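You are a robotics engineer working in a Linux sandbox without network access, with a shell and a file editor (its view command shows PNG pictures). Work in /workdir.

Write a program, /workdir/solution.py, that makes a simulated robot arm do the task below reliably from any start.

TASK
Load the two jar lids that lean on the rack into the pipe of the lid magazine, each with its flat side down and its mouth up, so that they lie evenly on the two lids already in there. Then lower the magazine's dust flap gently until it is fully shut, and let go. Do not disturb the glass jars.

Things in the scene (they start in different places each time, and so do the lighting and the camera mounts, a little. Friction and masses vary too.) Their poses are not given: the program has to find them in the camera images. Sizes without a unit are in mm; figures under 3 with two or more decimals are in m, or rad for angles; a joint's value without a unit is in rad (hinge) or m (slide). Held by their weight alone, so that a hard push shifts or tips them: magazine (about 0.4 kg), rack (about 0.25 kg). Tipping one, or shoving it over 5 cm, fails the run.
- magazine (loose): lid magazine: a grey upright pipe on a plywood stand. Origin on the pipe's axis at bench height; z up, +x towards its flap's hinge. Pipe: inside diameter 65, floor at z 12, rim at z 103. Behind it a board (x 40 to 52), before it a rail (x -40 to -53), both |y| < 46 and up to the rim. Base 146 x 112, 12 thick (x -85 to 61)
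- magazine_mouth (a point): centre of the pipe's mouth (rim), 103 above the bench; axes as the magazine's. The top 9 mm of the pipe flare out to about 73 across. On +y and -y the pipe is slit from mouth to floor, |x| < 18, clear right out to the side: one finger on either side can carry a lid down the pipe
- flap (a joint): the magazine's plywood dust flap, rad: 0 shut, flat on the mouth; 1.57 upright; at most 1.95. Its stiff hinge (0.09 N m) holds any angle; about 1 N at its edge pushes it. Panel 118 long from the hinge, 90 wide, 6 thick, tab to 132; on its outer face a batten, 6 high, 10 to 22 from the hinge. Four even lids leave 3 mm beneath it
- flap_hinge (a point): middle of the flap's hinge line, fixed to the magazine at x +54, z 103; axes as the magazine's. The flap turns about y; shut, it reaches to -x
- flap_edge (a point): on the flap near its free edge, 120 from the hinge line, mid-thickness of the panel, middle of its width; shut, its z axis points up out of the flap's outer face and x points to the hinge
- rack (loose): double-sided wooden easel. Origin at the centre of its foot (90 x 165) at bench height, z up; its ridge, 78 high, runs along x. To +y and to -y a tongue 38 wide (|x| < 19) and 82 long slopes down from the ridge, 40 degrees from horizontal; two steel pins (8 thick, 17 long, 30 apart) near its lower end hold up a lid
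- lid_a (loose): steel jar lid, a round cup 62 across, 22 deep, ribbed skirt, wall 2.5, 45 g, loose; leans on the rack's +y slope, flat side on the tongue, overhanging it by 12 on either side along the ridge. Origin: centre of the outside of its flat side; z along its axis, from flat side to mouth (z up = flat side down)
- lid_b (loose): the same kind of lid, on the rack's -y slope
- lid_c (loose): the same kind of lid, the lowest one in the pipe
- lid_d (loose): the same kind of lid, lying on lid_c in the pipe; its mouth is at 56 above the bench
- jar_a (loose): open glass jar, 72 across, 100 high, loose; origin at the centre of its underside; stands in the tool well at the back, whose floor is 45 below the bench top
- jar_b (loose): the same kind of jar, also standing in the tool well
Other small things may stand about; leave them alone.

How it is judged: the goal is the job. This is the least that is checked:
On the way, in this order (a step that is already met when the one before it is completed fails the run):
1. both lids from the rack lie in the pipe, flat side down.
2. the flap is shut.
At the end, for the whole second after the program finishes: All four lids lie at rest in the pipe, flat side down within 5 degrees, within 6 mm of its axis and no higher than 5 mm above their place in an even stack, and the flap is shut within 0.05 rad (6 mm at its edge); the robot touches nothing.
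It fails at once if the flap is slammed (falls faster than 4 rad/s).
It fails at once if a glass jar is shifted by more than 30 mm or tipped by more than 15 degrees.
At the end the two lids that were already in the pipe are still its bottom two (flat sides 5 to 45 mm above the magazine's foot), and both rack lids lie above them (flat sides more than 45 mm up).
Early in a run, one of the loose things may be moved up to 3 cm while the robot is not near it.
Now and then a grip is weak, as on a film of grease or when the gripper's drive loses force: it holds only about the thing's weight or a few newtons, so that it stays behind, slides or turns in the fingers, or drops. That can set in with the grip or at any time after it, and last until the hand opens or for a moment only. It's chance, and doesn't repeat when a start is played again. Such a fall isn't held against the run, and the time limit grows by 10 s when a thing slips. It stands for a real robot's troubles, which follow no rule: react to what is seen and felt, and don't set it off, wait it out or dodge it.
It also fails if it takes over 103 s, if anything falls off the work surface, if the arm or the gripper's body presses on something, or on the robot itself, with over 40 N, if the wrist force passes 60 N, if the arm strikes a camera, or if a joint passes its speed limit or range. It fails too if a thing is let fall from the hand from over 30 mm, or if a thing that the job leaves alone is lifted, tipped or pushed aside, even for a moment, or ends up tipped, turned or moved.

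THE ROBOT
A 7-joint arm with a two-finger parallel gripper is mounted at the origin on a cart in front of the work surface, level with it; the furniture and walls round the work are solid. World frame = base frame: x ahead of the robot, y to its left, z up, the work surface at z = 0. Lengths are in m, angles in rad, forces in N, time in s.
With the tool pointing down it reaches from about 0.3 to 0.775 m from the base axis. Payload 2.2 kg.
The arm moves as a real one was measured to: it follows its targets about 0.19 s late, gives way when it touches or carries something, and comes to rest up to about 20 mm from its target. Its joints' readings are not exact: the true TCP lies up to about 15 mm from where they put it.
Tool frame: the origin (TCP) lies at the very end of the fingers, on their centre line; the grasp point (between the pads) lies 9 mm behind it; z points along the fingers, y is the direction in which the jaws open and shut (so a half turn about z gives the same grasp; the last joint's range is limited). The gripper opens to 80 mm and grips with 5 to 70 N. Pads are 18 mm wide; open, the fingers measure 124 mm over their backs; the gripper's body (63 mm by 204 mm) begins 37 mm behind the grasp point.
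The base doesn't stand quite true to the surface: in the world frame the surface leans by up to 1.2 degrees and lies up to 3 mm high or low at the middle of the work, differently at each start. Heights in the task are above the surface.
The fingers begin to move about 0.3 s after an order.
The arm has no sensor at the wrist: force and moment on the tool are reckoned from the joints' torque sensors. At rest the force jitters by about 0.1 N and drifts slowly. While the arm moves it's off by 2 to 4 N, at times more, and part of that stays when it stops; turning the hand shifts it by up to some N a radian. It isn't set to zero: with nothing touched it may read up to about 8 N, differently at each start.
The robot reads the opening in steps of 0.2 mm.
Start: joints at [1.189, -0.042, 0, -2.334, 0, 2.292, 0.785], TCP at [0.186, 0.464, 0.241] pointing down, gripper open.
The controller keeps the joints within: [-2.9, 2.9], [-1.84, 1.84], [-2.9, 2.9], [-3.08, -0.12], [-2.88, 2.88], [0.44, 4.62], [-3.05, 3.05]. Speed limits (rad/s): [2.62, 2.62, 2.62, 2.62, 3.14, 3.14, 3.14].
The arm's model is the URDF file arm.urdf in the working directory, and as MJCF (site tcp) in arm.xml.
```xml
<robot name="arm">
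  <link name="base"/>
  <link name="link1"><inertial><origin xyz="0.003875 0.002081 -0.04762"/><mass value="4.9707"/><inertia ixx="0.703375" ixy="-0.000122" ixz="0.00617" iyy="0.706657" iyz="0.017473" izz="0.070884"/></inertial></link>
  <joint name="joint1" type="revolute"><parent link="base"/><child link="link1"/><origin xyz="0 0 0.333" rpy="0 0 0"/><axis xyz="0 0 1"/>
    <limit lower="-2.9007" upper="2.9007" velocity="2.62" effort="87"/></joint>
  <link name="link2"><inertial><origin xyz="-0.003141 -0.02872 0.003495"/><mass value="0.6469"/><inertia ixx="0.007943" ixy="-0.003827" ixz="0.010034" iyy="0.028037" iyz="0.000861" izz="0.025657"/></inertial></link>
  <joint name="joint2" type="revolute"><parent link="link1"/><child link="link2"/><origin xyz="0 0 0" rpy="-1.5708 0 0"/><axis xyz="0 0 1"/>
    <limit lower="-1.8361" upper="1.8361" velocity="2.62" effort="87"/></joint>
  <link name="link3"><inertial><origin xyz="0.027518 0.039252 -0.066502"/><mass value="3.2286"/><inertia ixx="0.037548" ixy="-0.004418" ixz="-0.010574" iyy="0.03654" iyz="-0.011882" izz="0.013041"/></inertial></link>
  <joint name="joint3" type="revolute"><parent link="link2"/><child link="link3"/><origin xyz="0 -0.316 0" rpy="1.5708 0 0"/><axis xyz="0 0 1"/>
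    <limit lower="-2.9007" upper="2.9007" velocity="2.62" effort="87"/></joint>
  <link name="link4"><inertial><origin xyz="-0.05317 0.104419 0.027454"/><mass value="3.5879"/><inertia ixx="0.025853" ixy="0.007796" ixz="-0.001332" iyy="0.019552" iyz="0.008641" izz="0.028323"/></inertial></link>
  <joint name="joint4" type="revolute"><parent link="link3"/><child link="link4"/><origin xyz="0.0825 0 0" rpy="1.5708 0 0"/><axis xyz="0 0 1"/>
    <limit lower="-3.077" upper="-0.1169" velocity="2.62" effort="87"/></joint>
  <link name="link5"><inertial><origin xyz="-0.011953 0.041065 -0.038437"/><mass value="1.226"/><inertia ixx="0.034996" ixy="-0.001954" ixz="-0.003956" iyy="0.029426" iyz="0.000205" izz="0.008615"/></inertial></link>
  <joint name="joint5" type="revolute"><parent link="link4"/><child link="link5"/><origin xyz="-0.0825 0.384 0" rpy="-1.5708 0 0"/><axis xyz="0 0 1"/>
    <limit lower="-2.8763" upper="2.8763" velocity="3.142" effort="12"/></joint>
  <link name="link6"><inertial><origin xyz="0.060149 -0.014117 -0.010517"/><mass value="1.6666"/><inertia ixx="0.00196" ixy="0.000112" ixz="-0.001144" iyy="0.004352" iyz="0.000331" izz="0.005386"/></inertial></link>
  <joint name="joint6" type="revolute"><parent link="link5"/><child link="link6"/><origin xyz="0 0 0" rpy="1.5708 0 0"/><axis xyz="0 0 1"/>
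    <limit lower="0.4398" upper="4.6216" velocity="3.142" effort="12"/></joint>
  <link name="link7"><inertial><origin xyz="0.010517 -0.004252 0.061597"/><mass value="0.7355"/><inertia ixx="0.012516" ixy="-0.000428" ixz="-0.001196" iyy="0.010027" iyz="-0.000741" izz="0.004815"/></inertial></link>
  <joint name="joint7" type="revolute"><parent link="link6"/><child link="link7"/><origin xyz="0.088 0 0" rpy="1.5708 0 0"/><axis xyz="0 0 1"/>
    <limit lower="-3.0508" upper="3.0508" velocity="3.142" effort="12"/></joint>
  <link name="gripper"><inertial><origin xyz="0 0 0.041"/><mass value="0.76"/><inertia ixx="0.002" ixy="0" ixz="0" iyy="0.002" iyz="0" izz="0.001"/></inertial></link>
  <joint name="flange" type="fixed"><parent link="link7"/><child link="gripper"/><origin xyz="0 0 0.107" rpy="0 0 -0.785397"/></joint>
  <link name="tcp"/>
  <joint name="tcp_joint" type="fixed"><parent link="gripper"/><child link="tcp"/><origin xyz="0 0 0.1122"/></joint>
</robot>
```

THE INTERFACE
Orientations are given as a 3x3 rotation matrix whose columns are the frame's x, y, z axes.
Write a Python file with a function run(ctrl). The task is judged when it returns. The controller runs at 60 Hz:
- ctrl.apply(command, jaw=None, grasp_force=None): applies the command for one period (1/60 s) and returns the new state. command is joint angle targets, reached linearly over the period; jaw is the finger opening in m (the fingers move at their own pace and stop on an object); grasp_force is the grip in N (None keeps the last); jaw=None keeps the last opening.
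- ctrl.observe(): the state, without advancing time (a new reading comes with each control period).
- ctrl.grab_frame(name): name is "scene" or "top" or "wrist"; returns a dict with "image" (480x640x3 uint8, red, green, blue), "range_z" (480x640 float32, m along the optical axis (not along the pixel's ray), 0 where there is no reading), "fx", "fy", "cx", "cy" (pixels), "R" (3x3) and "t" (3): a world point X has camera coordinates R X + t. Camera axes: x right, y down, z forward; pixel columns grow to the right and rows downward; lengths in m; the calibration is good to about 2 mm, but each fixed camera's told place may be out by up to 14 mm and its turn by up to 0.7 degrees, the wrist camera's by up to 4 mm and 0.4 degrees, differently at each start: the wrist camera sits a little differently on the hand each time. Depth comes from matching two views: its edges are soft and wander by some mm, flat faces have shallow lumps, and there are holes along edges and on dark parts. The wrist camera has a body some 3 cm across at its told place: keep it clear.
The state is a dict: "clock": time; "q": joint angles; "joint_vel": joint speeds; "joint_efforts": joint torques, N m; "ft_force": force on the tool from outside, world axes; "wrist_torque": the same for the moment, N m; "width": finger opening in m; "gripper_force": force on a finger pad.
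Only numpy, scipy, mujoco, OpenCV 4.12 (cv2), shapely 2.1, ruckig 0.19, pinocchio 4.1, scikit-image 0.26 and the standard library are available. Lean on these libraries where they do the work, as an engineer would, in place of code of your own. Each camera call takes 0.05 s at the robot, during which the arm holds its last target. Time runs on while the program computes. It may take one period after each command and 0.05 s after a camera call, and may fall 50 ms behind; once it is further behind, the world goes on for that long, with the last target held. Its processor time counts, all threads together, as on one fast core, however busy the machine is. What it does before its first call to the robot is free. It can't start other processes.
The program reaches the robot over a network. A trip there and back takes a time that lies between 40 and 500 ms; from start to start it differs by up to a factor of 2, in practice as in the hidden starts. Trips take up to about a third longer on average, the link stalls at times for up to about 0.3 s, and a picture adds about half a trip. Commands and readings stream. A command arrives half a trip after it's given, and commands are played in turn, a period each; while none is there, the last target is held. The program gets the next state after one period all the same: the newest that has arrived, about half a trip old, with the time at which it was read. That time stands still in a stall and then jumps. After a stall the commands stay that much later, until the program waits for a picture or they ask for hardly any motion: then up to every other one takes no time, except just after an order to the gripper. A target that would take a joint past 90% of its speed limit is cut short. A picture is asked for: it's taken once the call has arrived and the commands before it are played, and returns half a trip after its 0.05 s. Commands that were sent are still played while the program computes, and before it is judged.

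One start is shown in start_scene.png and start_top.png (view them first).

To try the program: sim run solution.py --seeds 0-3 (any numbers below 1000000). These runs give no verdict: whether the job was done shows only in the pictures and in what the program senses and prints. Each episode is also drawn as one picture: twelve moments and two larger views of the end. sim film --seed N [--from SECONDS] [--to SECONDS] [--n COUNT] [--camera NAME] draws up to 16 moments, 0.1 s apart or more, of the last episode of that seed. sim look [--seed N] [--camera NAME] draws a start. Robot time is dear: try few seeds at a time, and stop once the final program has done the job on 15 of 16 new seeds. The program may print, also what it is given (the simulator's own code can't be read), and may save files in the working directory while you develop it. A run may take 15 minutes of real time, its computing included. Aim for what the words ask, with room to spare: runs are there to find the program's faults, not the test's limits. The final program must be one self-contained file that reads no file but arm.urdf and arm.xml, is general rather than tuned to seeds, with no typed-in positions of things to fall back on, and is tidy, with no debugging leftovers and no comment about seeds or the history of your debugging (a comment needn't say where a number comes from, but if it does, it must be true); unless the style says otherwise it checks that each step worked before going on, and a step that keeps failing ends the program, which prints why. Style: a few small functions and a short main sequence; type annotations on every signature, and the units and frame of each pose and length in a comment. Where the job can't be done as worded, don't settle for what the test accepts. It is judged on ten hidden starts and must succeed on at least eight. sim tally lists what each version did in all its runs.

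View /workdir/start_scene.png

View /workdir/start_top.png

```bash
cd /workdir; ls -la; cat arm.xml; sim --help; nproc; python3 -V
```

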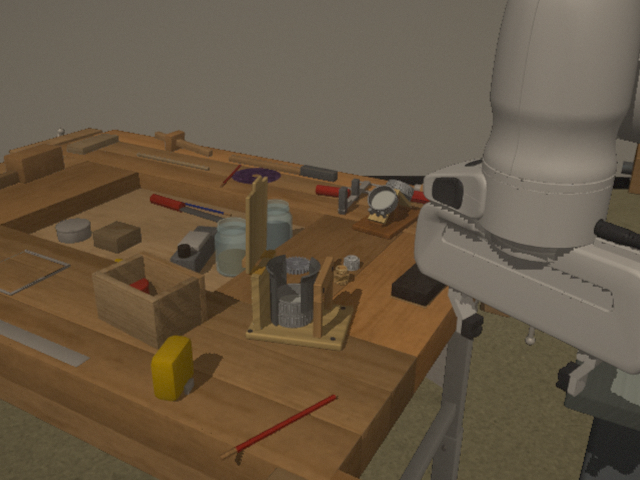

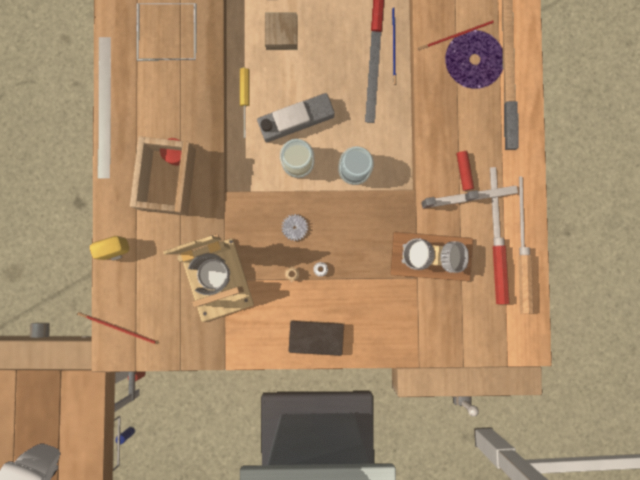

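```text
total 792
drwxr-xr-x  3 agent agent   4096 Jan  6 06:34 .
drwxr-xr-x 23 root  root    4096 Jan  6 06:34 ..
-rw-r--r--  1 agent agent   3568 Jan  1  1970 arm.urdf
-rw-r--r--  1 agent agent   2538 Jan  1  1970 arm.xml
drwxr-xr-x  2 agent agent   4096 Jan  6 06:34 pics
-rw-r--r--  1 agent agent 424141 Jan  1  1970 start_scene.png
-rw-r--r--  1 agent agent 362545 Jan  1  1970 start_top.png
<mujoco model="arm">
  <compiler angle="radian" eulerseq="XYZ"/>
  <worldbody>
    <body name="link1" pos="0 0 0.333" euler="0 0 0">
      <joint name="joint1" axis="0 0 1" range="-2.9007 2.9007" armature="0.14"/>
      <inertial pos="0.003875 0.002081 -0.04762" mass="4.9707" fullinertia="0.703375 0.706657 0.070884 -0.000122 0.00617 0.017473"/>
      <body name="link2" pos="0 0 0" euler="-1.5708 0 0">
        <joint name="joint2" axis="0 0 1" range="-1.8361 1.8361" armature="0.252"/>
        <inertial pos="-0.003141 -0.02872 0.003495" mass="0.6469" fullinertia="0.007943 0.028037 0.025657 -0.003827 0.010034 0.000861"/>
        <body name="link3" pos="0 -0.316 0" euler="1.5708 0 0">
          <joint name="joint3" axis="0 0 1" range="-2.9007 2.9007" armature="0.127"/>
          <inertial pos="0.027518 0.039252 -0.066502" mass="3.2286" fullinertia="0.037548 0.03654 0.013041 -0.004418 -0.010574 -0.011882"/>
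          <body name="link4" pos="0.0825 0 0" euler="1.5708 0 0">
            <joint name="joint4" axis="0 0 1" range="-3.077 -0.1169" armature="0.0602"/>
            <inertial pos="-0.05317 0.104419 0.027454" mass="3.5879" fullinertia="0.025853 0.019552 0.028323 0.007796 -0.001332 0.008641"/>
            <body name="link5" pos="-0.0825 0.384 0" euler="-1.5708 0 0">
              <joint name="joint5" axis="0 0 1" range="-2.8763 2.8763" armature="0.0346"/>
              <inertial pos="-0.011953 0.041065 -0.038437" mass="1.226" fullinertia="0.034996 0.029426 0.008615 -0.001954 -0.003956 0.000205"/>
              <body name="link6" pos="0 0 0" euler="1.5708 0 0">
                <joint name="joint6" axis="0 0 1" range="0.4398 4.6216" armature="0.0386"/>
                <inertial pos="0.060149 -0.014117 -0.010517" mass="1.6666" fullinertia="0.00196 0.004352 0.005386 0.000112 -0.001144 0.000331"/>
                <body name="link7" pos="0.088 0 0" euler="1.5708 0 0">
                  <joint name="joint7" axis="0 0 1" range="-3.0508 3.0508" armature="0.025"/>
                  <inertial pos="0.010517 -0.004252 0.061597" mass="0.7355" fullinertia="0.012516 0.010027 0.004815 -0.000428 -0.001196 -0.000741"/>
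                  <body name="gripper" pos="0 0 0.107" euler="0 0 -0.785397">
                    <inertial pos="0 0 0.041" mass="0.76" diaginertia="0.002 0.002 0.001"/>
                    <site name="tcp" pos="0 0 0.1122"/>
                  </body>
                </body>
              </body>
            </body>
          </body>
        </body>
      </body>
    </body>
  </worldbody>
</mujoco>usage: sim [-h] {run,look,film,tally} ...

positional arguments:
  {run,look,film,tally}

options:
  -h, --help            show this help message and exit
4
Python 3.13.15
```

```bash
cd /workdir; for c in run look film tally; do sim $c --help; done; ls pics; sim tally
```

```bash
cd /workdir; for s in 1 2 3 4 5 6; do sim look --seed $s --camera top; done; sim look --seed 1 --camera wrist; ls pics
```

```text
usage: sim run [-h] [--seeds SEEDS] [--film] program

positional arguments:
  program

options:
  -h, --help     show this help message and exit
  --seeds SEEDS
  --film
usage: sim look [-h] [--seed SEED] [--camera CAMERA]

options:
  -h, --help       show this help message and exit
  --seed SEED
  --camera CAMERA
usage: sim film [-h] [--seed SEED] [--from START] [--to STOP] [--n N]
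                [--camera CAMERA]

options:
  -h, --help       show this help message and exit
  --seed SEED
  --from START
  --to STOP
  --n N
  --camera CAMERA
usage: sim tally [-h] [program]

positional arguments:
  program

options:
  -h, --help  show this help message and exit
no runs yet
```

```text
picture: /workdir/pics/look_1.png
picture: /workdir/pics/look_2.png
picture: /workdir/pics/look_3.png
picture: /workdir/pics/look_4.png
picture: /workdir/pics/look_5.png
picture: /workdir/pics/look_6.png
picture: /workdir/pics/look_7.png
look_1.png
look_2.png
look_3.png
look_4.png
look_5.png
look_6.png
look_7.png
```

```bash
cd /workdir; python3 -c "
import cv2,numpy as np
im=[cv2.imread(f'pics/look_{i}.png') for i in range(1,8)]
print([i.shape for i in im])
cv2.imwrite('m.png',np.vstack([np.hstack(im[0:3]),np.hstack(im[3:6])]))"
```

View /workdir/m.png

View /workdir/pics/look_7.png

```text
[(480, 640, 3), (480, 640, 3), (480, 640, 3), (480, 640, 3), (480, 640, 3), (480, 640, 3), (480, 640, 3)]
```

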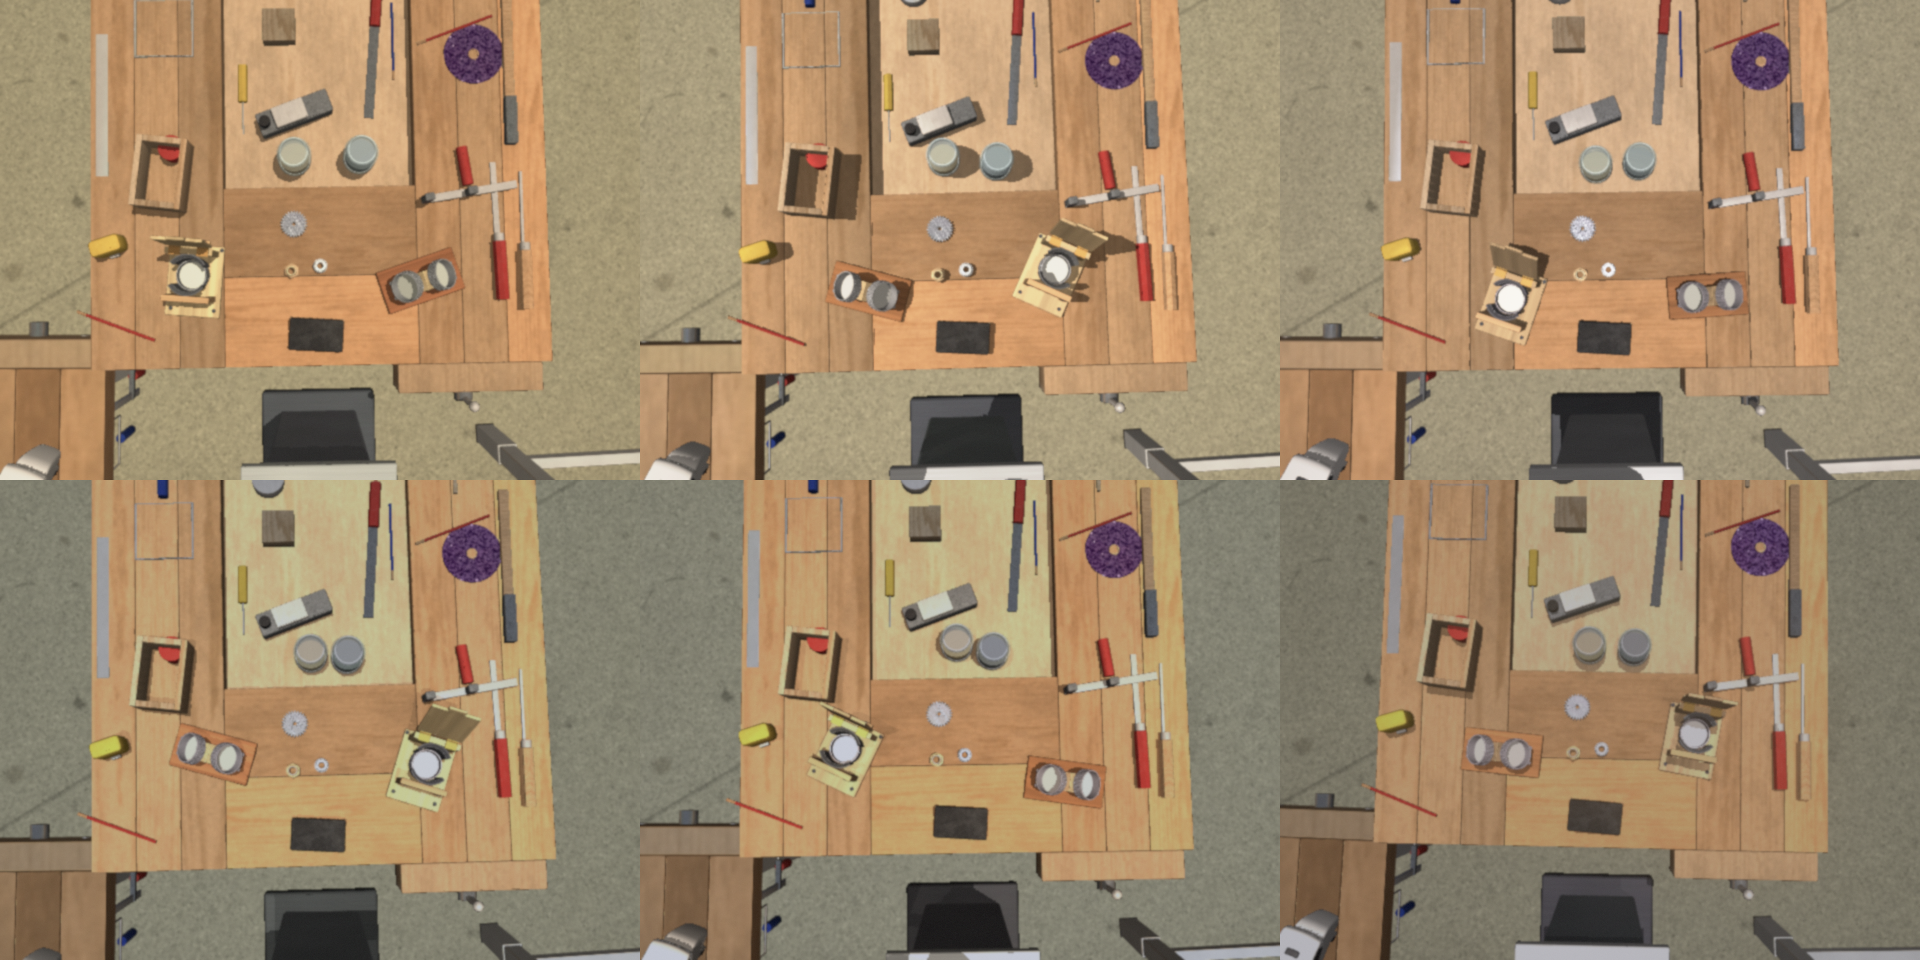

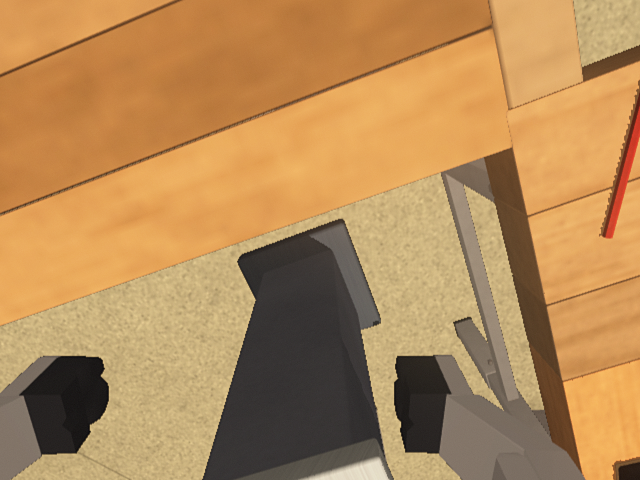

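```bash
mkdir -p /workdir/data; cd /workdir; cat > probe0.py <<'E'
import numpy as np, pickle, time, os
def run(ctrl):
    s=ctrl.observe(); out={'s':s}
    for n in ('top','scene','wrist'):
        t=ctrl.observe()['clock']
        out[n]=ctrl.grab_frame(n)
        print(n,ctrl.observe()['clock']-t)
    print(s)
    k=len([f for f in os.listdir('data') if f.startswith('start')])
    pickle.dump(out,open(f'data/start_{int(abs(out["top"]["t"][0])*1e7)}.pkl','wb'))
    print(int(abs(out["top"]["t"][0])*1e7), {k:v for k,v in out['wrist'].items() if k not in('image','range_z')})
E
time sim run probe0.py --seeds 1-6; ls data
```

```text
seed 1: ran (1.96 s)
  peaks (forces smoothed over 0.04 s; joint_speed as a share of its limit): {'wrist_N': 0.05, 'joint_speed': 0.0}
  printed:
    top 0.1667
    scene 0.225
    wrist 0.2
    {'clock': 0.0, 'q': array([ 1.18890089e+00, -3.50737101e-02,  1.01204627e-04, -2.33366552e+00,
            1.45001173e-06,  2.29257636e+00,  7.85397525e-01]), 'joint_vel': array([-0.00080829,  0.00072722,  0.00110318,  0.00171013,  0.00075775,
            0.00119875,  0.0006743 ]), 'joint_efforts': array([-9.70908013e-03, -2.78072927e+01, -5.91315020e-02,  2.24679140e+01,
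            4.28982792e-01,  2.90701386e+00, -1.53012453e-01]), 'ft_force': array([-0.39360218, -2.6510872 , -0.53384816]), 'wrist_torque': array([-0.10376449,  0.03208803, -0.10580191]), 'gripper_force': 0.0, 'width': 0.08046}
    122959 {'fx': 397.63915208880303, 'fy': 397.63915208880303, 'cx': 320.4517177859142, 'cy': 236.17855341195158, 'R': array([[ 9.27521116e-01, -3.73770633e-01,  3.05947918e-04],
           [-3.52030634e-01, -8.73297092e-01,  3.36788689e-01],
           [-1.25614538e-01, -3.12486324e-01, -9.41580207e-01]]), 't': array([-0.01638088,  0.42764714,  0.50263439])}
seed 2: ran (2.0 s)
  peaks (forces smoothed over 0.04 s; joint_speed as a share of its limit): {'wrist_N': 0.03, 'joint_speed': 0.0}
  printed:
    top 0.175
    scene 0.2333
    wrist 0.23340000000000005
    {'clock': 0.0, 'q': array([ 1.18890864e+00, -3.51284920e-02,  1.04751867e-04, -2.33366769e+00,
           -4.77465796e-06,  2.29257935e+00,  7.85401476e-01]), 'joint_vel': array([ 6.28150002e-04,  2.79292462e-04,  8.04843519e-04, -7.14086750e-04,
            5.99043679e-04,  8.22957093e-04, -6.91636692e-05]), 'joint_efforts': array([ -0.16474906, -28.96567064,  -0.21222501,  21.92736522,
             0.35677897,   2.58391006,  -0.04184457]), 'ft_force': array([-0.14724159,  0.21120462, -2.038616  ]), 'wrist_torque': array([0.06074743, 0.13781691, 0.0079669 ]), 'gripper_force': 0.0, 'width': 0.08046}
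    173931 {'fx': 397.63915208880303, 'fy': 397.63915208880303, 'cx': 320.4517177859142, 'cy': 236.17855341195158, 'R': array([[ 9.27521116e-01, -3.73770634e-01,  3.05838576e-04],
           [-3.52036385e-01, -8.73311495e-01,  3.36745329e-01],
           [-1.25598423e-01, -3.12446069e-01, -9.41595715e-01]]), 't': array([-0.01637611,  0.42765771,  0.50263885])}
seed 3: ran (1.85 s)
  peaks (forces smoothed over 0.04 s; joint_speed as a share of its limit): {'wrist_N': 0.04, 'joint_speed': 0.0}
  printed:
    top 0.1333
    scene 0.18339999999999998
    wrist 0.1916
    {'clock': 0.0, 'q': array([ 1.18890129e+00, -3.51263436e-02,  3.99187298e-05, -2.33366984e+00,
            8.93886239e-06,  2.29257237e+00,  7.85403330e-01]), 'joint_vel': array([ 4.74770592e-05,  1.03394549e-03, -2.85670315e-04,  2.57205447e-05,
            9.39511003e-05, -6.25239803e-04, -2.64652336e-05]), 'joint_efforts': array([  0.7633649 , -26.76104833,   0.72081395,  19.69280764,
             0.50262436,   1.95410365,  -0.05905894]), 'ft_force': array([1.02871201, 0.97986057, 2.01803278]), 'wrist_torque': array([ 0.13047963, -0.11230575, -0.01706788]), 'gripper_force': 0.0, 'width': 0.08046}
    37513 {'fx': 397.63915208880303, 'fy': 397.63915208880303, 'cx': 320.4517177859142, 'cy': 236.17855341195158, 'R': array([[ 9.27498461e-01, -3.73826847e-01,  3.03991027e-04],
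           [-3.52088192e-01, -8.73289037e-01,  3.36749405e-01],
           [-1.25620496e-01, -3.12441587e-01, -9.41594257e-01]]), 't': array([-0.01638056,  0.42765708,  0.50263911])}
seed 4: ran (1.82 s)
  peaks (forces smoothed over 0.04 s; joint_speed as a share of its limit): {'wrist_N': 0.04, 'joint_speed': 0.0}
  printed:
    top 0.1333
    scene 0.17500000000000002
    wrist 0.16669999999999996
    {'clock': 0.0, 'q': array([ 1.18890245e+00, -3.50722747e-02,  1.03110533e-04, -2.33365618e+00,
            2.72967645e-06,  2.29257311e+00,  7.85390499e-01]), 'joint_vel': array([-2.65907595e-04, -2.53300334e-04, -4.50544416e-04,  2.60559587e-04,
            2.04314514e-04, -5.89973984e-04,  1.02120654e-05]), 'joint_efforts': array([ -1.53901721, -28.08090519,  -1.57978162,  22.69519159,
            -0.09316223,   3.14346851,  -0.27800547]), 'ft_force': array([-3.6761599 , -1.20259248, -0.5974584 ]), 'wrist_torque': array([-0.14230669,  0.56161325, -0.21976736]), 'gripper_force': 0.0, 'width': 0.08046}
    132758 {'fx': 397.63915208880303, 'fy': 397.63915208880303, 'cx': 320.4517177859142, 'cy': 236.17855341195158, 'R': array([[ 9.27521203e-01, -3.73770416e-01,  3.05794456e-04],
           [-3.52030267e-01, -8.73296909e-01,  3.36789549e-01],
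           [-1.25614921e-01, -3.12487097e-01, -9.41579899e-01]]), 't': array([-0.0163814 ,  0.42764708,  0.50263433])}
seed 5: ran (1.88 s)
  peaks (forces smoothed over 0.04 s; joint_speed as a share of its limit): {'wrist_N': 0.03, 'joint_speed': 0.0}
  printed:
    top 0.15
    scene 0.19999999999999998
    wrist 0.18330000000000002
    {'clock': 0.0, 'q': array([ 1.18890343e+00, -3.51388918e-02,  1.01737298e-04, -2.33367782e+00,
            3.77426869e-06,  2.29256342e+00,  7.85388644e-01]), 'joint_vel': array([-0.00045772, -0.00106031,  0.00032964, -0.00034214,  0.00045029,
           -0.00057951, -0.00043938]), 'joint_efforts': array([ -0.42707503, -28.55290327,  -0.4827127 ,  21.99855965,
             0.62472951,   2.92187406,   0.1508338 ]), 'ft_force': array([-0.58701835, -1.12257107, -0.53290611]), 'wrist_torque': array([-0.31411333,  0.07360441,  0.19548525]), 'gripper_force': 0.0, 'width': 0.08046}
    81894 {'fx': 397.63915208880303, 'fy': 397.63915208880303, 'cx': 320.4517177859142, 'cy': 236.17855341195158, 'R': array([[ 9.27521227e-01, -3.73770358e-01,  3.06017074e-04],
           [-3.52036586e-01, -8.73312585e-01,  3.36742293e-01],
           [-1.25597039e-01, -3.12443353e-01, -9.41596801e-01]]), 't': array([-0.01637776,  0.42765842,  0.50263922])}
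seed 6: ran (1.92 s)
  peaks (forces smoothed over 0.04 s; joint_speed as a share of its limit): {'wrist_N': 0.04, 'joint_speed': 0.0}
  printed:
    top 0.1583
    scene 0.2
    wrist 0.20839999999999997
    {'clock': 0.0, 'q': array([ 1.18889485e+00, -3.50935598e-02,  1.01352255e-04, -2.33366467e+00,
           -6.83147104e-06,  2.29257944e+00,  7.85398847e-01]), 'joint_vel': array([ 3.25469238e-05, -3.96996560e-04,  1.97489176e-05,  7.29706433e-04,
            2.89042597e-04, -7.79109155e-05,  3.77217405e-04]), 'joint_efforts': array([ -0.96732506, -27.26789993,  -1.02423607,  20.26320935,
             0.55344948,   1.9001266 ,   0.19223995]), 'ft_force': array([0.22218128, 2.28819225, 0.08245222]), 'wrist_torque': array([ 0.32621254, -0.03916237,  0.24316317]), 'gripper_force': 0.0, 'width': 0.08046}
    337715 {'fx': 397.63915208880303, 'fy': 397.63915208880303, 'cx': 320.4517177859142, 'cy': 236.17855341195158, 'R': array([[ 9.27521351e-01, -3.73770049e-01,  3.05988285e-04],
           [-3.52031502e-01, -8.73300805e-01,  3.36778154e-01],
           [-1.25610367e-01, -3.12476646e-01, -9.41583975e-01]]), 't': array([-0.01638124,  0.42765034,  0.50263591])}
6 run
start_122959.pkl
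start_132758.pkl
start_173931.pkl
start_337715.pkl
start_37513.pkl
start_81894.pkl

real	0m12.610s
user	0m0.037s
sys	0m0.004s
```

```bash
cd /workdir/data; mv start_122959.pkl s1.pkl; mv start_173931.pkl s2.pkl; mv start_37513.pkl s3.pkl; mv start_132758.pkl s4.pkl; mv start_81894.pkl s5.pkl; mv start_337715.pkl s6.pkl; cd ..; cat > a0.py <<'E'
import pickle,numpy as np,mujoco,cv2
np.set_printoptions(precision=4,suppress=True)
m=mujoco.MjModel.from_xml_path('arm.xml');d=mujoco.MjData(m)
def cloud(f):
    z=f['range_z'];v,u=np.mgrid[:480,:640]
    P=np.stack([(u-f['cx'])/f['fx']*z,(v-f['cy'])/f['fy']*z,z],-1)
    return (P-f['t'])@f['R']
ims=[]
for s in range(1,7):
    o=pickle.load(open(f'data/s{s}.pkl','rb'))
    d.qpos[:]=o['s']['q'];mujoco.mj_kinematics(m,d)
    R=d.site_xmat[0].reshape(3,3);p=d.site_xpos[0]
    f=o['wrist'];c=-f['R'].T@f['t']
    print(p,'cam in tool',R.T@(c-p));print(R.T@f['R'].T) if s<3 else 0
    if s==1: print(R)
    for n in('top','scene'):
        f=o[n];print(n,-f['R'].T@f['t'],f['fx'],f['R'][2])
    W=cloud(o['top']);h=W[...,2]
    im=cv2.applyColorMap(np.clip((h+0.02)/0.16*255,0,255).astype(np.uint8),cv2.COLORMAP_TURBO);im[o['top']['range_z']==0]=0
    ims.append(cv2.resize(im[160:380,80:560],None,fx=2,fy=2,interpolation=cv2.INTER_NEAREST))
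    if s==1:
        z=o['wrist']['range_z'];print(z[z>0].min())
        im=cv2.applyColorMap(np.clip(z/0.4*255,0,255).astype(np.uint8),cv2.COLORMAP_TURBO);im[z==0]=0
        cv2.imwrite('w.png',np.hstack([im,o['wrist']['image'][...,::-1]]))
cv2.imwrite('m.png',np.vstack([np.hstack(ims[i:i+2]) for i in(0,2,4)]))
E
python3 a0.py
```

View /workdir/m.png

View /workdir/w.png

```text
[0.1862 0.4637 0.2381] cam in tool [ 0.0717  0.017  -0.0916]
[[-0.0013 -0.9436 -0.3311]
 [ 1.     -0.0013 -0.0001]
 [-0.0003 -0.3311  0.9436]]
[[ 0.3726  0.928  -0.0022]
 [ 0.928  -0.3726 -0.0056]
 [-0.006  -0.     -1.    ]]
top [0.5508 0.0043 1.3716] 664.8055280585927 [ 0.0316 -0.0024 -0.9995]
scene [0.1564 0.9267 0.5144] 622.3549713065876 [ 0.43   -0.8055 -0.4077]
0.067026734
[0.1862 0.4637 0.2382] cam in tool [ 0.0717  0.017  -0.0916]
[[-0.0013 -0.9436 -0.3311]
 [ 1.     -0.0013 -0.0001]
 [-0.0003 -0.3311  0.9436]]
top [ 0.5164 -0.0281  1.4071] 664.8055280585927 [ 0.0769  0.0186 -0.9969]
scene [0.1193 0.9043 0.5239] 622.3549713065876 [ 0.4255 -0.803  -0.4172]
[0.1862 0.4637 0.2381] cam in tool [ 0.0717  0.017  -0.0916]
top [ 0.5079 -0.0165  1.3971] 664.8055280585927 [ 0.0756  0.0038 -0.9971]
scene [0.123  0.9221 0.5116] 622.3549713065876 [ 0.4377 -0.8111 -0.3881]
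[0.1862 0.4637 0.2381] cam in tool [ 0.0717  0.017  -0.0916]
top [0.548  0.0047 1.3674] 664.8055280585927 [ 0.0625 -0.0113 -0.998 ]
scene [0.1452 0.9353 0.5419] 622.3549713065876 [ 0.4161 -0.8106 -0.412 ]
[0.1862 0.4637 0.2382] cam in tool [ 0.0717  0.017  -0.0916]
top [ 0.5094 -0.0254  1.395 ] 664.8055280585927 [ 0.0816  0.0127 -0.9966]
scene [0.1392 0.9292 0.5263] 622.3549713065876 [ 0.4465 -0.8086 -0.3831]
[0.1862 0.4637 0.2381] cam in tool [ 0.0717  0.017  -0.0916]
top [ 0.5331 -0.023   1.4062] 664.8055280585927 [ 0.0559  0.0041 -0.9984]
scene [0.1557 0.9381 0.5494] 622.3549713065876 [ 0.4225 -0.8121 -0.4024]
```

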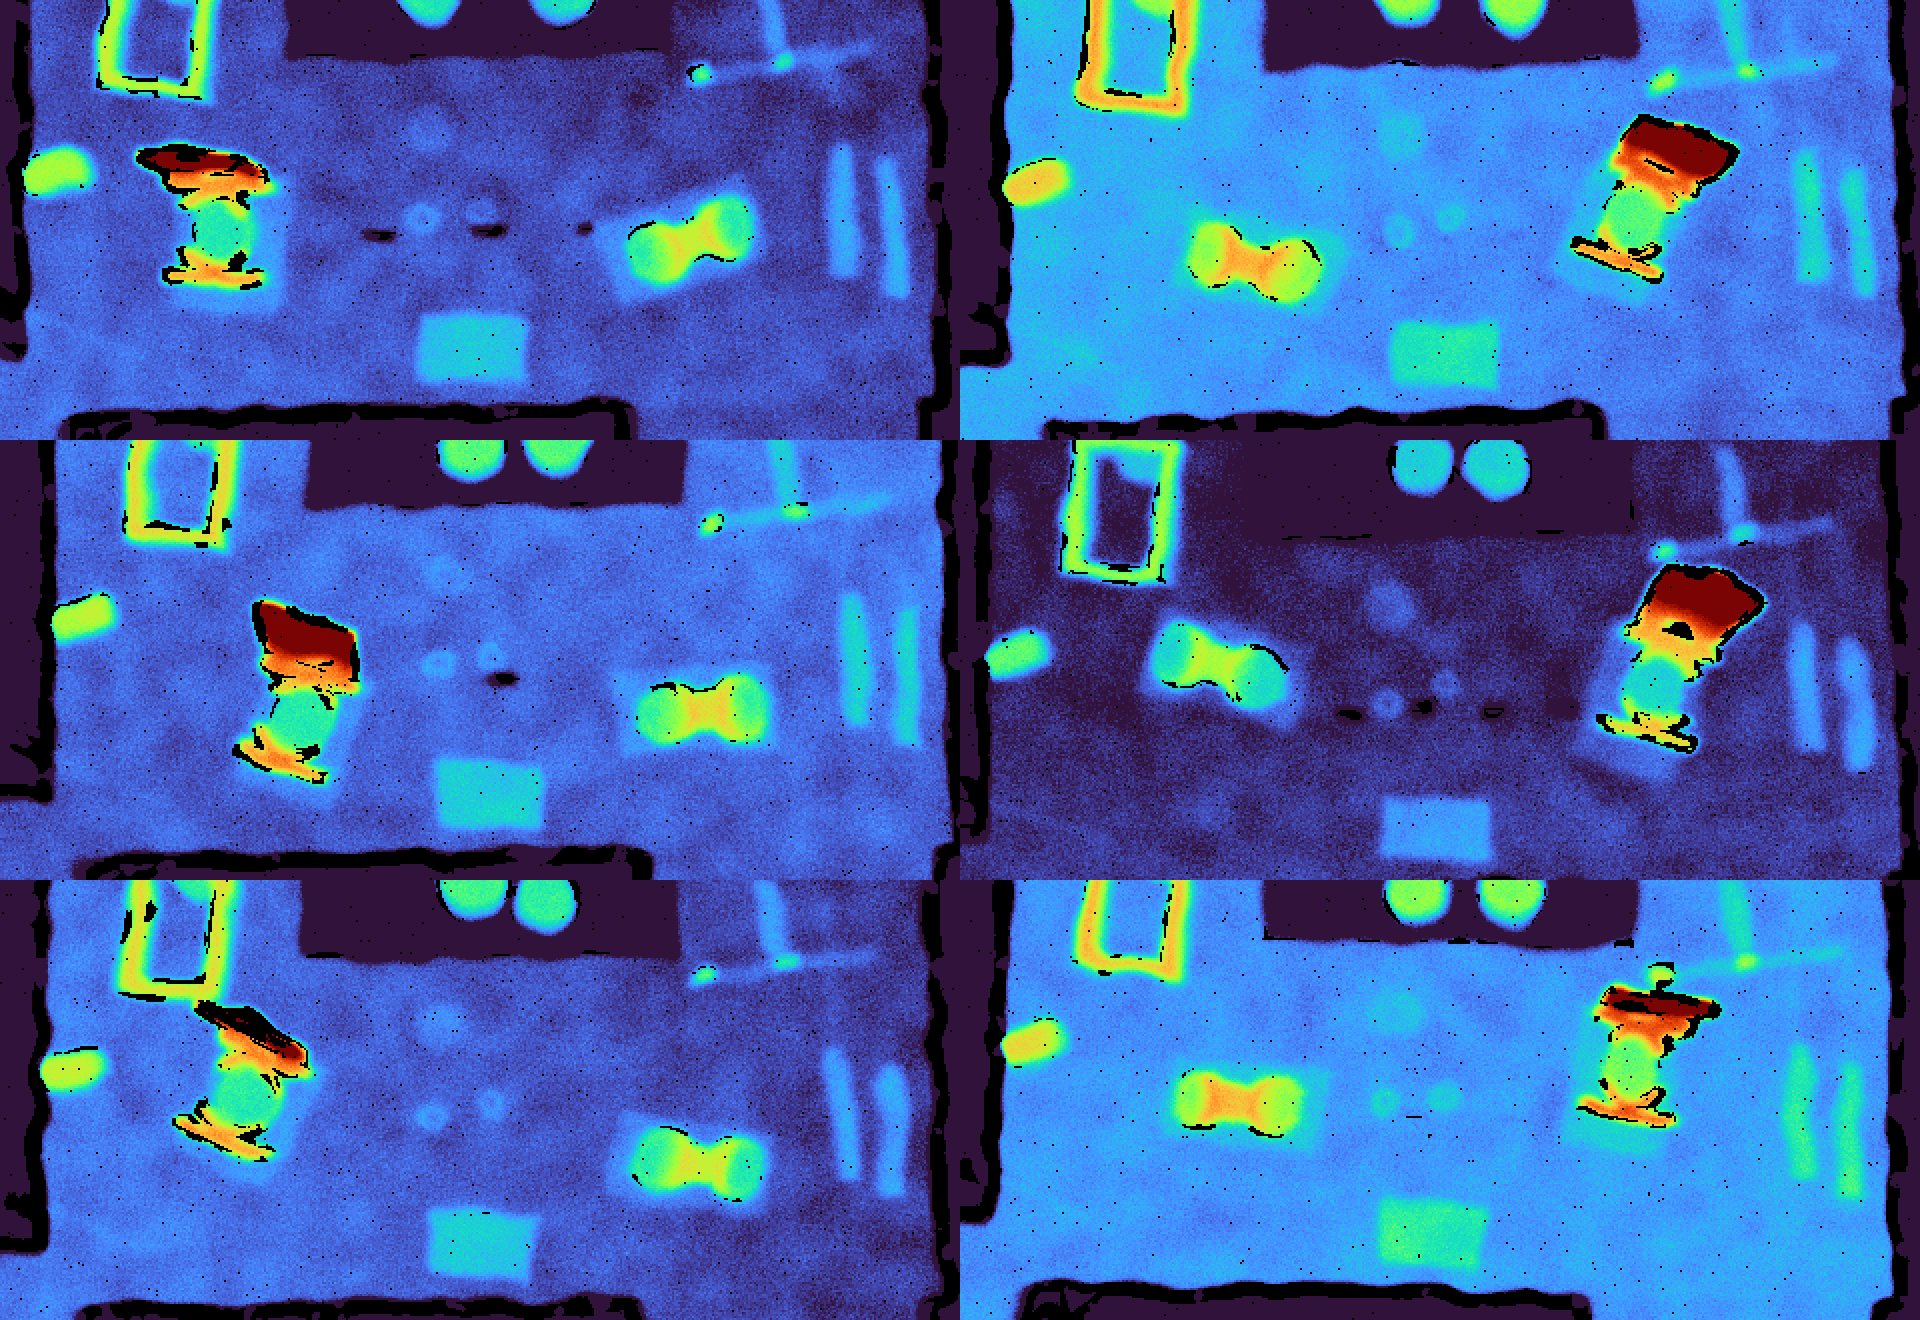

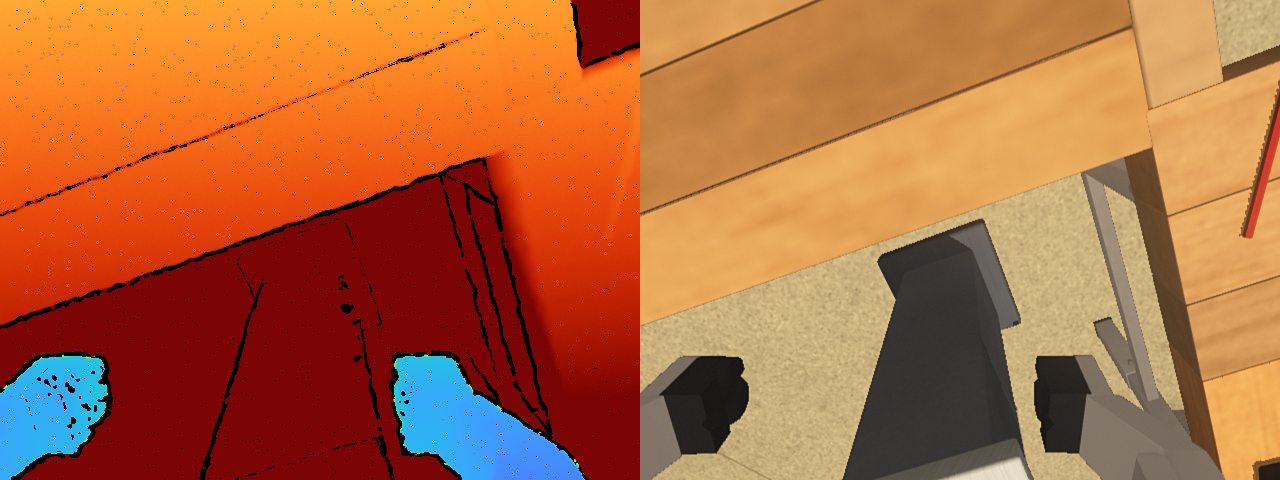

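```bash
cd /workdir; cat > lib.py <<'E'
import numpy as np, cv2, mujoco, pickle
from scipy import ndimage
from scipy.spatial.transform import Rotation as Rot
np.set_printoptions(precision=4,suppress=True,linewidth=160)
M=mujoco.MjModel.from_xml_path('arm.xml');D=mujoco.MjData(M)
def fk(q):
    D.qpos[:]=q;mujoco.mj_kinematics(M,D)
    T=np.eye(4);T[:3,:3]=D.site_xmat[0].reshape(3,3);T[:3,3]=D.site_xpos[0];return T
def jac(q):
    fk(q);mujoco.mj_comPos(M,D);J=np.zeros((6,7));mujoco.mj_jacSite(M,D,J[:3],J[3:],0);return J
def ik(T,q):
    q=q.copy()
    for i in range(100):
        C=fk(q);e=np.r_[T[:3,3]-C[:3,3],Rot.from_matrix(T[:3,:3]@C[:3,:3].T).as_rotvec()]
        J=jac(q);Ji=J.T@np.linalg.inv(J@J.T+1e-5*np.eye(6))
        n=np.zeros(7);n[2]=-q[2]*0.3
        dq=Ji@e+(np.eye(7)-Ji@J)@n
        q+=dq*min(1,0.3/abs(dq).max())
    return q
def pose(p=(0,0,0),yaw=0,pitch=0,roll=0):
    T=np.eye(4);T[:3,:3]=Rot.from_euler('ZYX',[yaw,pitch,roll]).as_matrix();T[:3,3]=p;return T
def cloud(f):
    z=f['range_z'];v,u=np.mgrid[:480,:640]
    P=np.stack([(u-f['cx'])/f['fx']*z,(v-f['cy'])/f['fy']*z,z],-1)
    return (P-f['t'])@f['R']
CELL=0.004;X0=0.2;Y0=-0.52
def hmap(f):
    P=cloud(f)[f['range_z']>0]
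    P=P[(P[:,0]>X0)&(P[:,0]<0.8)&(abs(P[:,1])<0.52)]
    Q=P[::7];Q=Q[abs(Q[:,2])<0.035];A=np.c_[Q[:,:2],np.ones(len(Q))];c=np.array([0,0,np.median(Q[:,2])])
    for tol in(.015,.008,.005,.004):
        k=abs(A@c-Q[:,2])<tol;c=np.linalg.lstsq(A[k],Q[k,2],rcond=None)[0]
    h=P[:,2]-P[:,:2]@c[:2]-c[2]
    H=np.full((150,260),-9,np.float32)
    np.maximum.at(H,(((P[:,0]-X0)/CELL).astype(int),((P[:,1]-Y0)/CELL).astype(int)),h)
    idx=ndimage.distance_transform_edt(H==-9,return_distances=False,return_indices=True)
    return np.clip(H[tuple(idx)],0,None),c
def mag_top(x,y):
    r=np.hypot(x,y);h=np.zeros_like(x)
    h[(x>-.085)&(x<.061)&(abs(y)<.056)]=.012
    h[r<.032]=.045
    h[(r>.03)&(r<.04)&(abs(x)>.018)]=.09
    h[(abs(y)<.046)&(((x>.04)&(x<.075))|((x<-.04)&(x>-.053)))]=.103
    return h,(x>-.1)&(x<.062)&(abs(y)<.07)
def rack_top(x,y):
    h=np.zeros_like(x);h[(abs(x)<.045)&(abs(y)<.0825)]=.01
    k=(np.hypot(x/.031,(abs(y)-.04)/.029)<1)|((abs(x)<.019)&(abs(y)<.04))
    h[k]=np.minimum(.08,.092-.7*abs(y))[k]
    return h,(abs(x)<.06)&(abs(y)<.095)
def match(H,top,yaws):
    g=np.arange(-28,29)*CELL;X,Y=np.meshgrid(g,g,indexing='ij');best=[]
    H=np.minimum(H,.103)
    for a in yaws:
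        c,s=np.cos(a),np.sin(a);h,m=top(c*X+s*Y,-s*X+c*Y)
        S=cv2.matchTemplate(H,h.astype(np.float32),cv2.TM_SQDIFF,mask=m.astype(np.float32))/m.sum()
        i,j=np.unravel_index(S.argmin(),S.shape)
        best.append((np.sqrt(S[i,j]),X0+(i+28.5)*CELL,Y0+(j+28.5)*CELL,a))
    return min(best)
if __name__=='__main__':
    import time
    for s in range(1,7):
        o=pickle.load(open(f'data/s{s}.pkl','rb'));t=time.time()
        H,c=hmap(o['top'])
        print(c,np.array(match(H,mag_top,np.radians(np.arange(-180,180,6)))),np.array(match(H,rack_top,np.radians(np.arange(-90,90,6)))),time.time()-t)
    for r in range(60,125,2): print('%.3f'%(X0+r*CELL),' '.join('%2d'%min(99,h*1000) for h in H[r,180:260:2]))
E
python3 lib.py
```

```text
[-0.017   0.0079  0.0027] [ 0.0226  0.53    0.27   -0.1047] [ 0.012   0.514  -0.202   0.3142] 0.40405774116516113
[0.0103 0.0171 0.0042] [ 0.018   0.558  -0.194  -0.4189] [ 0.0115  0.526   0.194  -0.2094] 0.3663804531097412
[ 0.0176 -0.0027 -0.0101] [ 0.0216  0.494   0.178  -0.3142] [ 0.0129  0.498  -0.23    0.1047] 0.35494446754455566
[-0.0136 -0.0021 -0.0069] [ 0.0184  0.538  -0.218  -0.3142] [ 0.0127  0.578   0.218  -0.3142] 0.3533179759979248
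[ 0.0001  0.0175 -0.0037] [ 0.0203  0.57    0.238  -0.4189] [ 0.0123  0.494  -0.222  -0.1047] 0.36711978912353516
[-0.0084 -0.003   0.0164] [ 0.0189  0.59   -0.206  -0.2094] [ 0.0103  0.546   0.194  -0.1047] 0.35761284828186035
0.440  0  3  0  0  0  0  3  0  1  1  0  4  7  8  2  6  7  1  0  0  4  4  3  6  5  7  3  4  5  3  0  0  0  0  0  0  0  0  0  0
0.448  1  3  1  0  1  3  3  0  0  0  0  5  4  0  3  5  6  6  1  1  1  2  3  7  8  5  8  6  4  2  0  0  0  0  0  0  0  0  0  0
0.456  0  2  3  5  7  6  6  0  0  0  0  0  0  1  0  2  5  1  2  3  2  1  3  5 10  4  9  9  9  5  0  0  0  0  0  0  0  0  0  0
0.464  5  0  0  2  4  7  3  1  0  0  0  0  1  0  0  4  4  5  0  1  3  1  4  2  2  5  5  7  8  3  0  0  0  0  0  0  0  0  0  0
0.472  2  1  1  3  2  1  2  4  3  5  0  4  4  4  0  6  6  0  0  0  0  1  4  7 10  6  6  5  6  4  0  0  0  0  0  0  0  0  0  0
0.480  5  0  0  1  3  5  3  1  6  1  5  4  6 11  4  3  7  5  4  2  8  6  0  5 11  0  4  3  4  4  3  0  0  0  0  0  0  0  0  0
0.488  2  0  2  0  2  2  1  4  1  4  4  3  6  7  7  7  4  7  4  2  3  0  1  4  1  5  5  2  1  3  1  0  0  0  0  0  0  0  0  0
0.496  3  9  4  2  2  1  0  0  1  7  2  5  4  8  9  5  6  4  6  0  0  1  4  9  6  3  1  3  5  2  2  0  0  0  0  0  0  0  0  0
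0.504 10 13 14  7 13  8  7 10  8  7  5  6 10  8  9 10  7  4  6  3  5  0  3  5  8  4  2  5  2  2  4  0  0  0  0  0  0  0  0  0
0.512 10 12 21 22 18 23 19 12 14  7  5  6  4 10  9  7  1  1  1  3  2  2  0  2  3  2  5  4  3  2  0  0  0  0  0  0  0  0  0  0
0.520 27 33 55 57 51 44 36 24 15 13  7  3  2  3  3  1  2  0  0  5  3  5  0  5  0  2  0  0  3  9  0  0  0  0  0  0  0  0  0  0
0.528 71 77 78 67 52 52 48 33 19 11  7  4  6  6  6  3  0  0  0  0  0  3  2  0  2  0  0  1  2  5  0  0  0  0  0  0  0  0  0  0
0.536 83 83 77 59 51 47 46 33 18 13  6  9  5  5  6  3  0  0  0  1  5  1  3  0  3  0  0  0  0  2  0  0  0  0  0  0  0  0  0  0
0.544 82 84 70 59 47 46 41 34 23  9  9  5  9  3  3  3  3  1  3  0  2  4  4  0  0  0  0  3  0  1  3  0  0  0  0  0  0  0  0  0
0.552 79 82 73 61 46 45 46 32 15 10  6  8  7  6  4  7  6  2  2  3  2  1  4  3  3  0  1  1  0  3  0  0  0  0  0  0  0  0  0  0
0.560 67 78 74 61 49 47 40 28 16  7  7  4  4  0  5  4  4  9  3  3  7  5  2  1  5  5  6  5  6  3  1  0  0  0  0  0  0  0  0  0
0.568 27 43 62 60 51 44 33 16 11  5  6  5  2  0  6  5 11  3  0  6  5  4  4  4  2  5 10  7  9 12  0  0  0  0  0  0  0  0  0  0
0.576 16 14 26 22 19 16 13 12  9  7  7  1  2  3  6  4  7  8  5  7  3  0  3  5  9 28 30 53 39 24  8  0  0  0  0  0  0  0  0  0
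0.584  9  8  9 10 14  9  9  7  6  0  2  1  5  3  1  3  1  1  1  2  2  1  2 40 54 67 68 68 49 29 10  2  0  0  0  0  0  0  0  0
0.592  4  5  6  2  6  7  4  7  4  3  7  3  3  2  3  0  2  1  1  3  0  4 45 69 67 71 70 70 60 38 35  4  0  0  0  0  0  0  0  0
0.600  2  3  9  7  4  1  5  1  0  0  0  0  0  0  5  2  3  0  0  0  0  0 54 64 68 70 69 65 50 37 19 13  0  0  0  0  0  0  0  0
0.608  0  0  7  4  3  1  0  5  1  1  2  4  0  3  0  2  2  0  0  0  2  0 61 68 67 59 51 49 39 33 15  0  0  0  0  0  0  0  0  0
0.616  0  7  4  2  7  1  3  0  0  0  0  1  3  1  1  0  1  0  0  2  0  0 21 59 55 44 35 19 14 11  0  0  0  0  0  0  0  0  0  0
0.624  4  0  6  4  6  2  3  5  0  3  0  3  0  0  0  6  0  0  0  0  0  3  2 14 35 20 21 11  4  3  0  0  0  0  0  0  0  0  0  0
0.632  3  0  3  4  4  0  3  0  2  0  1  3  0  0  0  0  0  0  0  0  0  5  0  4 11  8 12  8  7  4  4  0  0  0  0  0  0  0  0  0
0.640  0  0  5  4  7  4  5  5  8  3  2  0  3  0  0  0  1  6  2  1  0  2  0  3  3  5  5  5  4  6  4  0  0  0  0  0  0  0  0  0
0.648  0  1  5  3  3  7  6  3  3  2  5  2  0  0  0  0  0  3  0  3  1  3  1  0  2  4  4  5  5  3  2  0  0  0  0  0  0  0  0  0
0.656  3  5  6  4  5  4  3  7  2  6  8  0  1  0  2  1  1  4  3  3  3  4  0  0  0  3  2  4  0  8  0  0  0  0  0  0  0  0  0  0
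0.664  3  1  4  4  6  5  4 53 50 28  9  6  0  0  3  4  4  3  2  1  2  0  1  0  3  0  0  6  1  0  0  0  0  0  0  0  0  0  0  0
0.672  1  2  0  4  3  6  6 77 77 69 65 45 25 24  9 56 55 49 38 17  9  2  4  2  0  0  0  0  0  1  0  0  0  0  0  0  0  0  0  0
0.680  1  0  1  3  0  4  0 82 72 64 66 68 73 70 70 71 75 78 68 55 34 19 10  3  1  0  1  0  0  0  0  0  0  0  0  0  0  0  0  0
0.688  1  2  2  0  0  0  1 80 70 58 43 43 28 39 34 39 66 78 75 72 45 28 12  4  1  0  3  4  1  0  0  0  0  0  0  0  0  0  0  0
0.696  2  1  0  0  0  1  0 74 70 52 31 13 11 11 10 10 10 68 80 64 45 25  9  3  1  1  1  7  2  0  0  0  0  0  0  0  0  0  0  0
```

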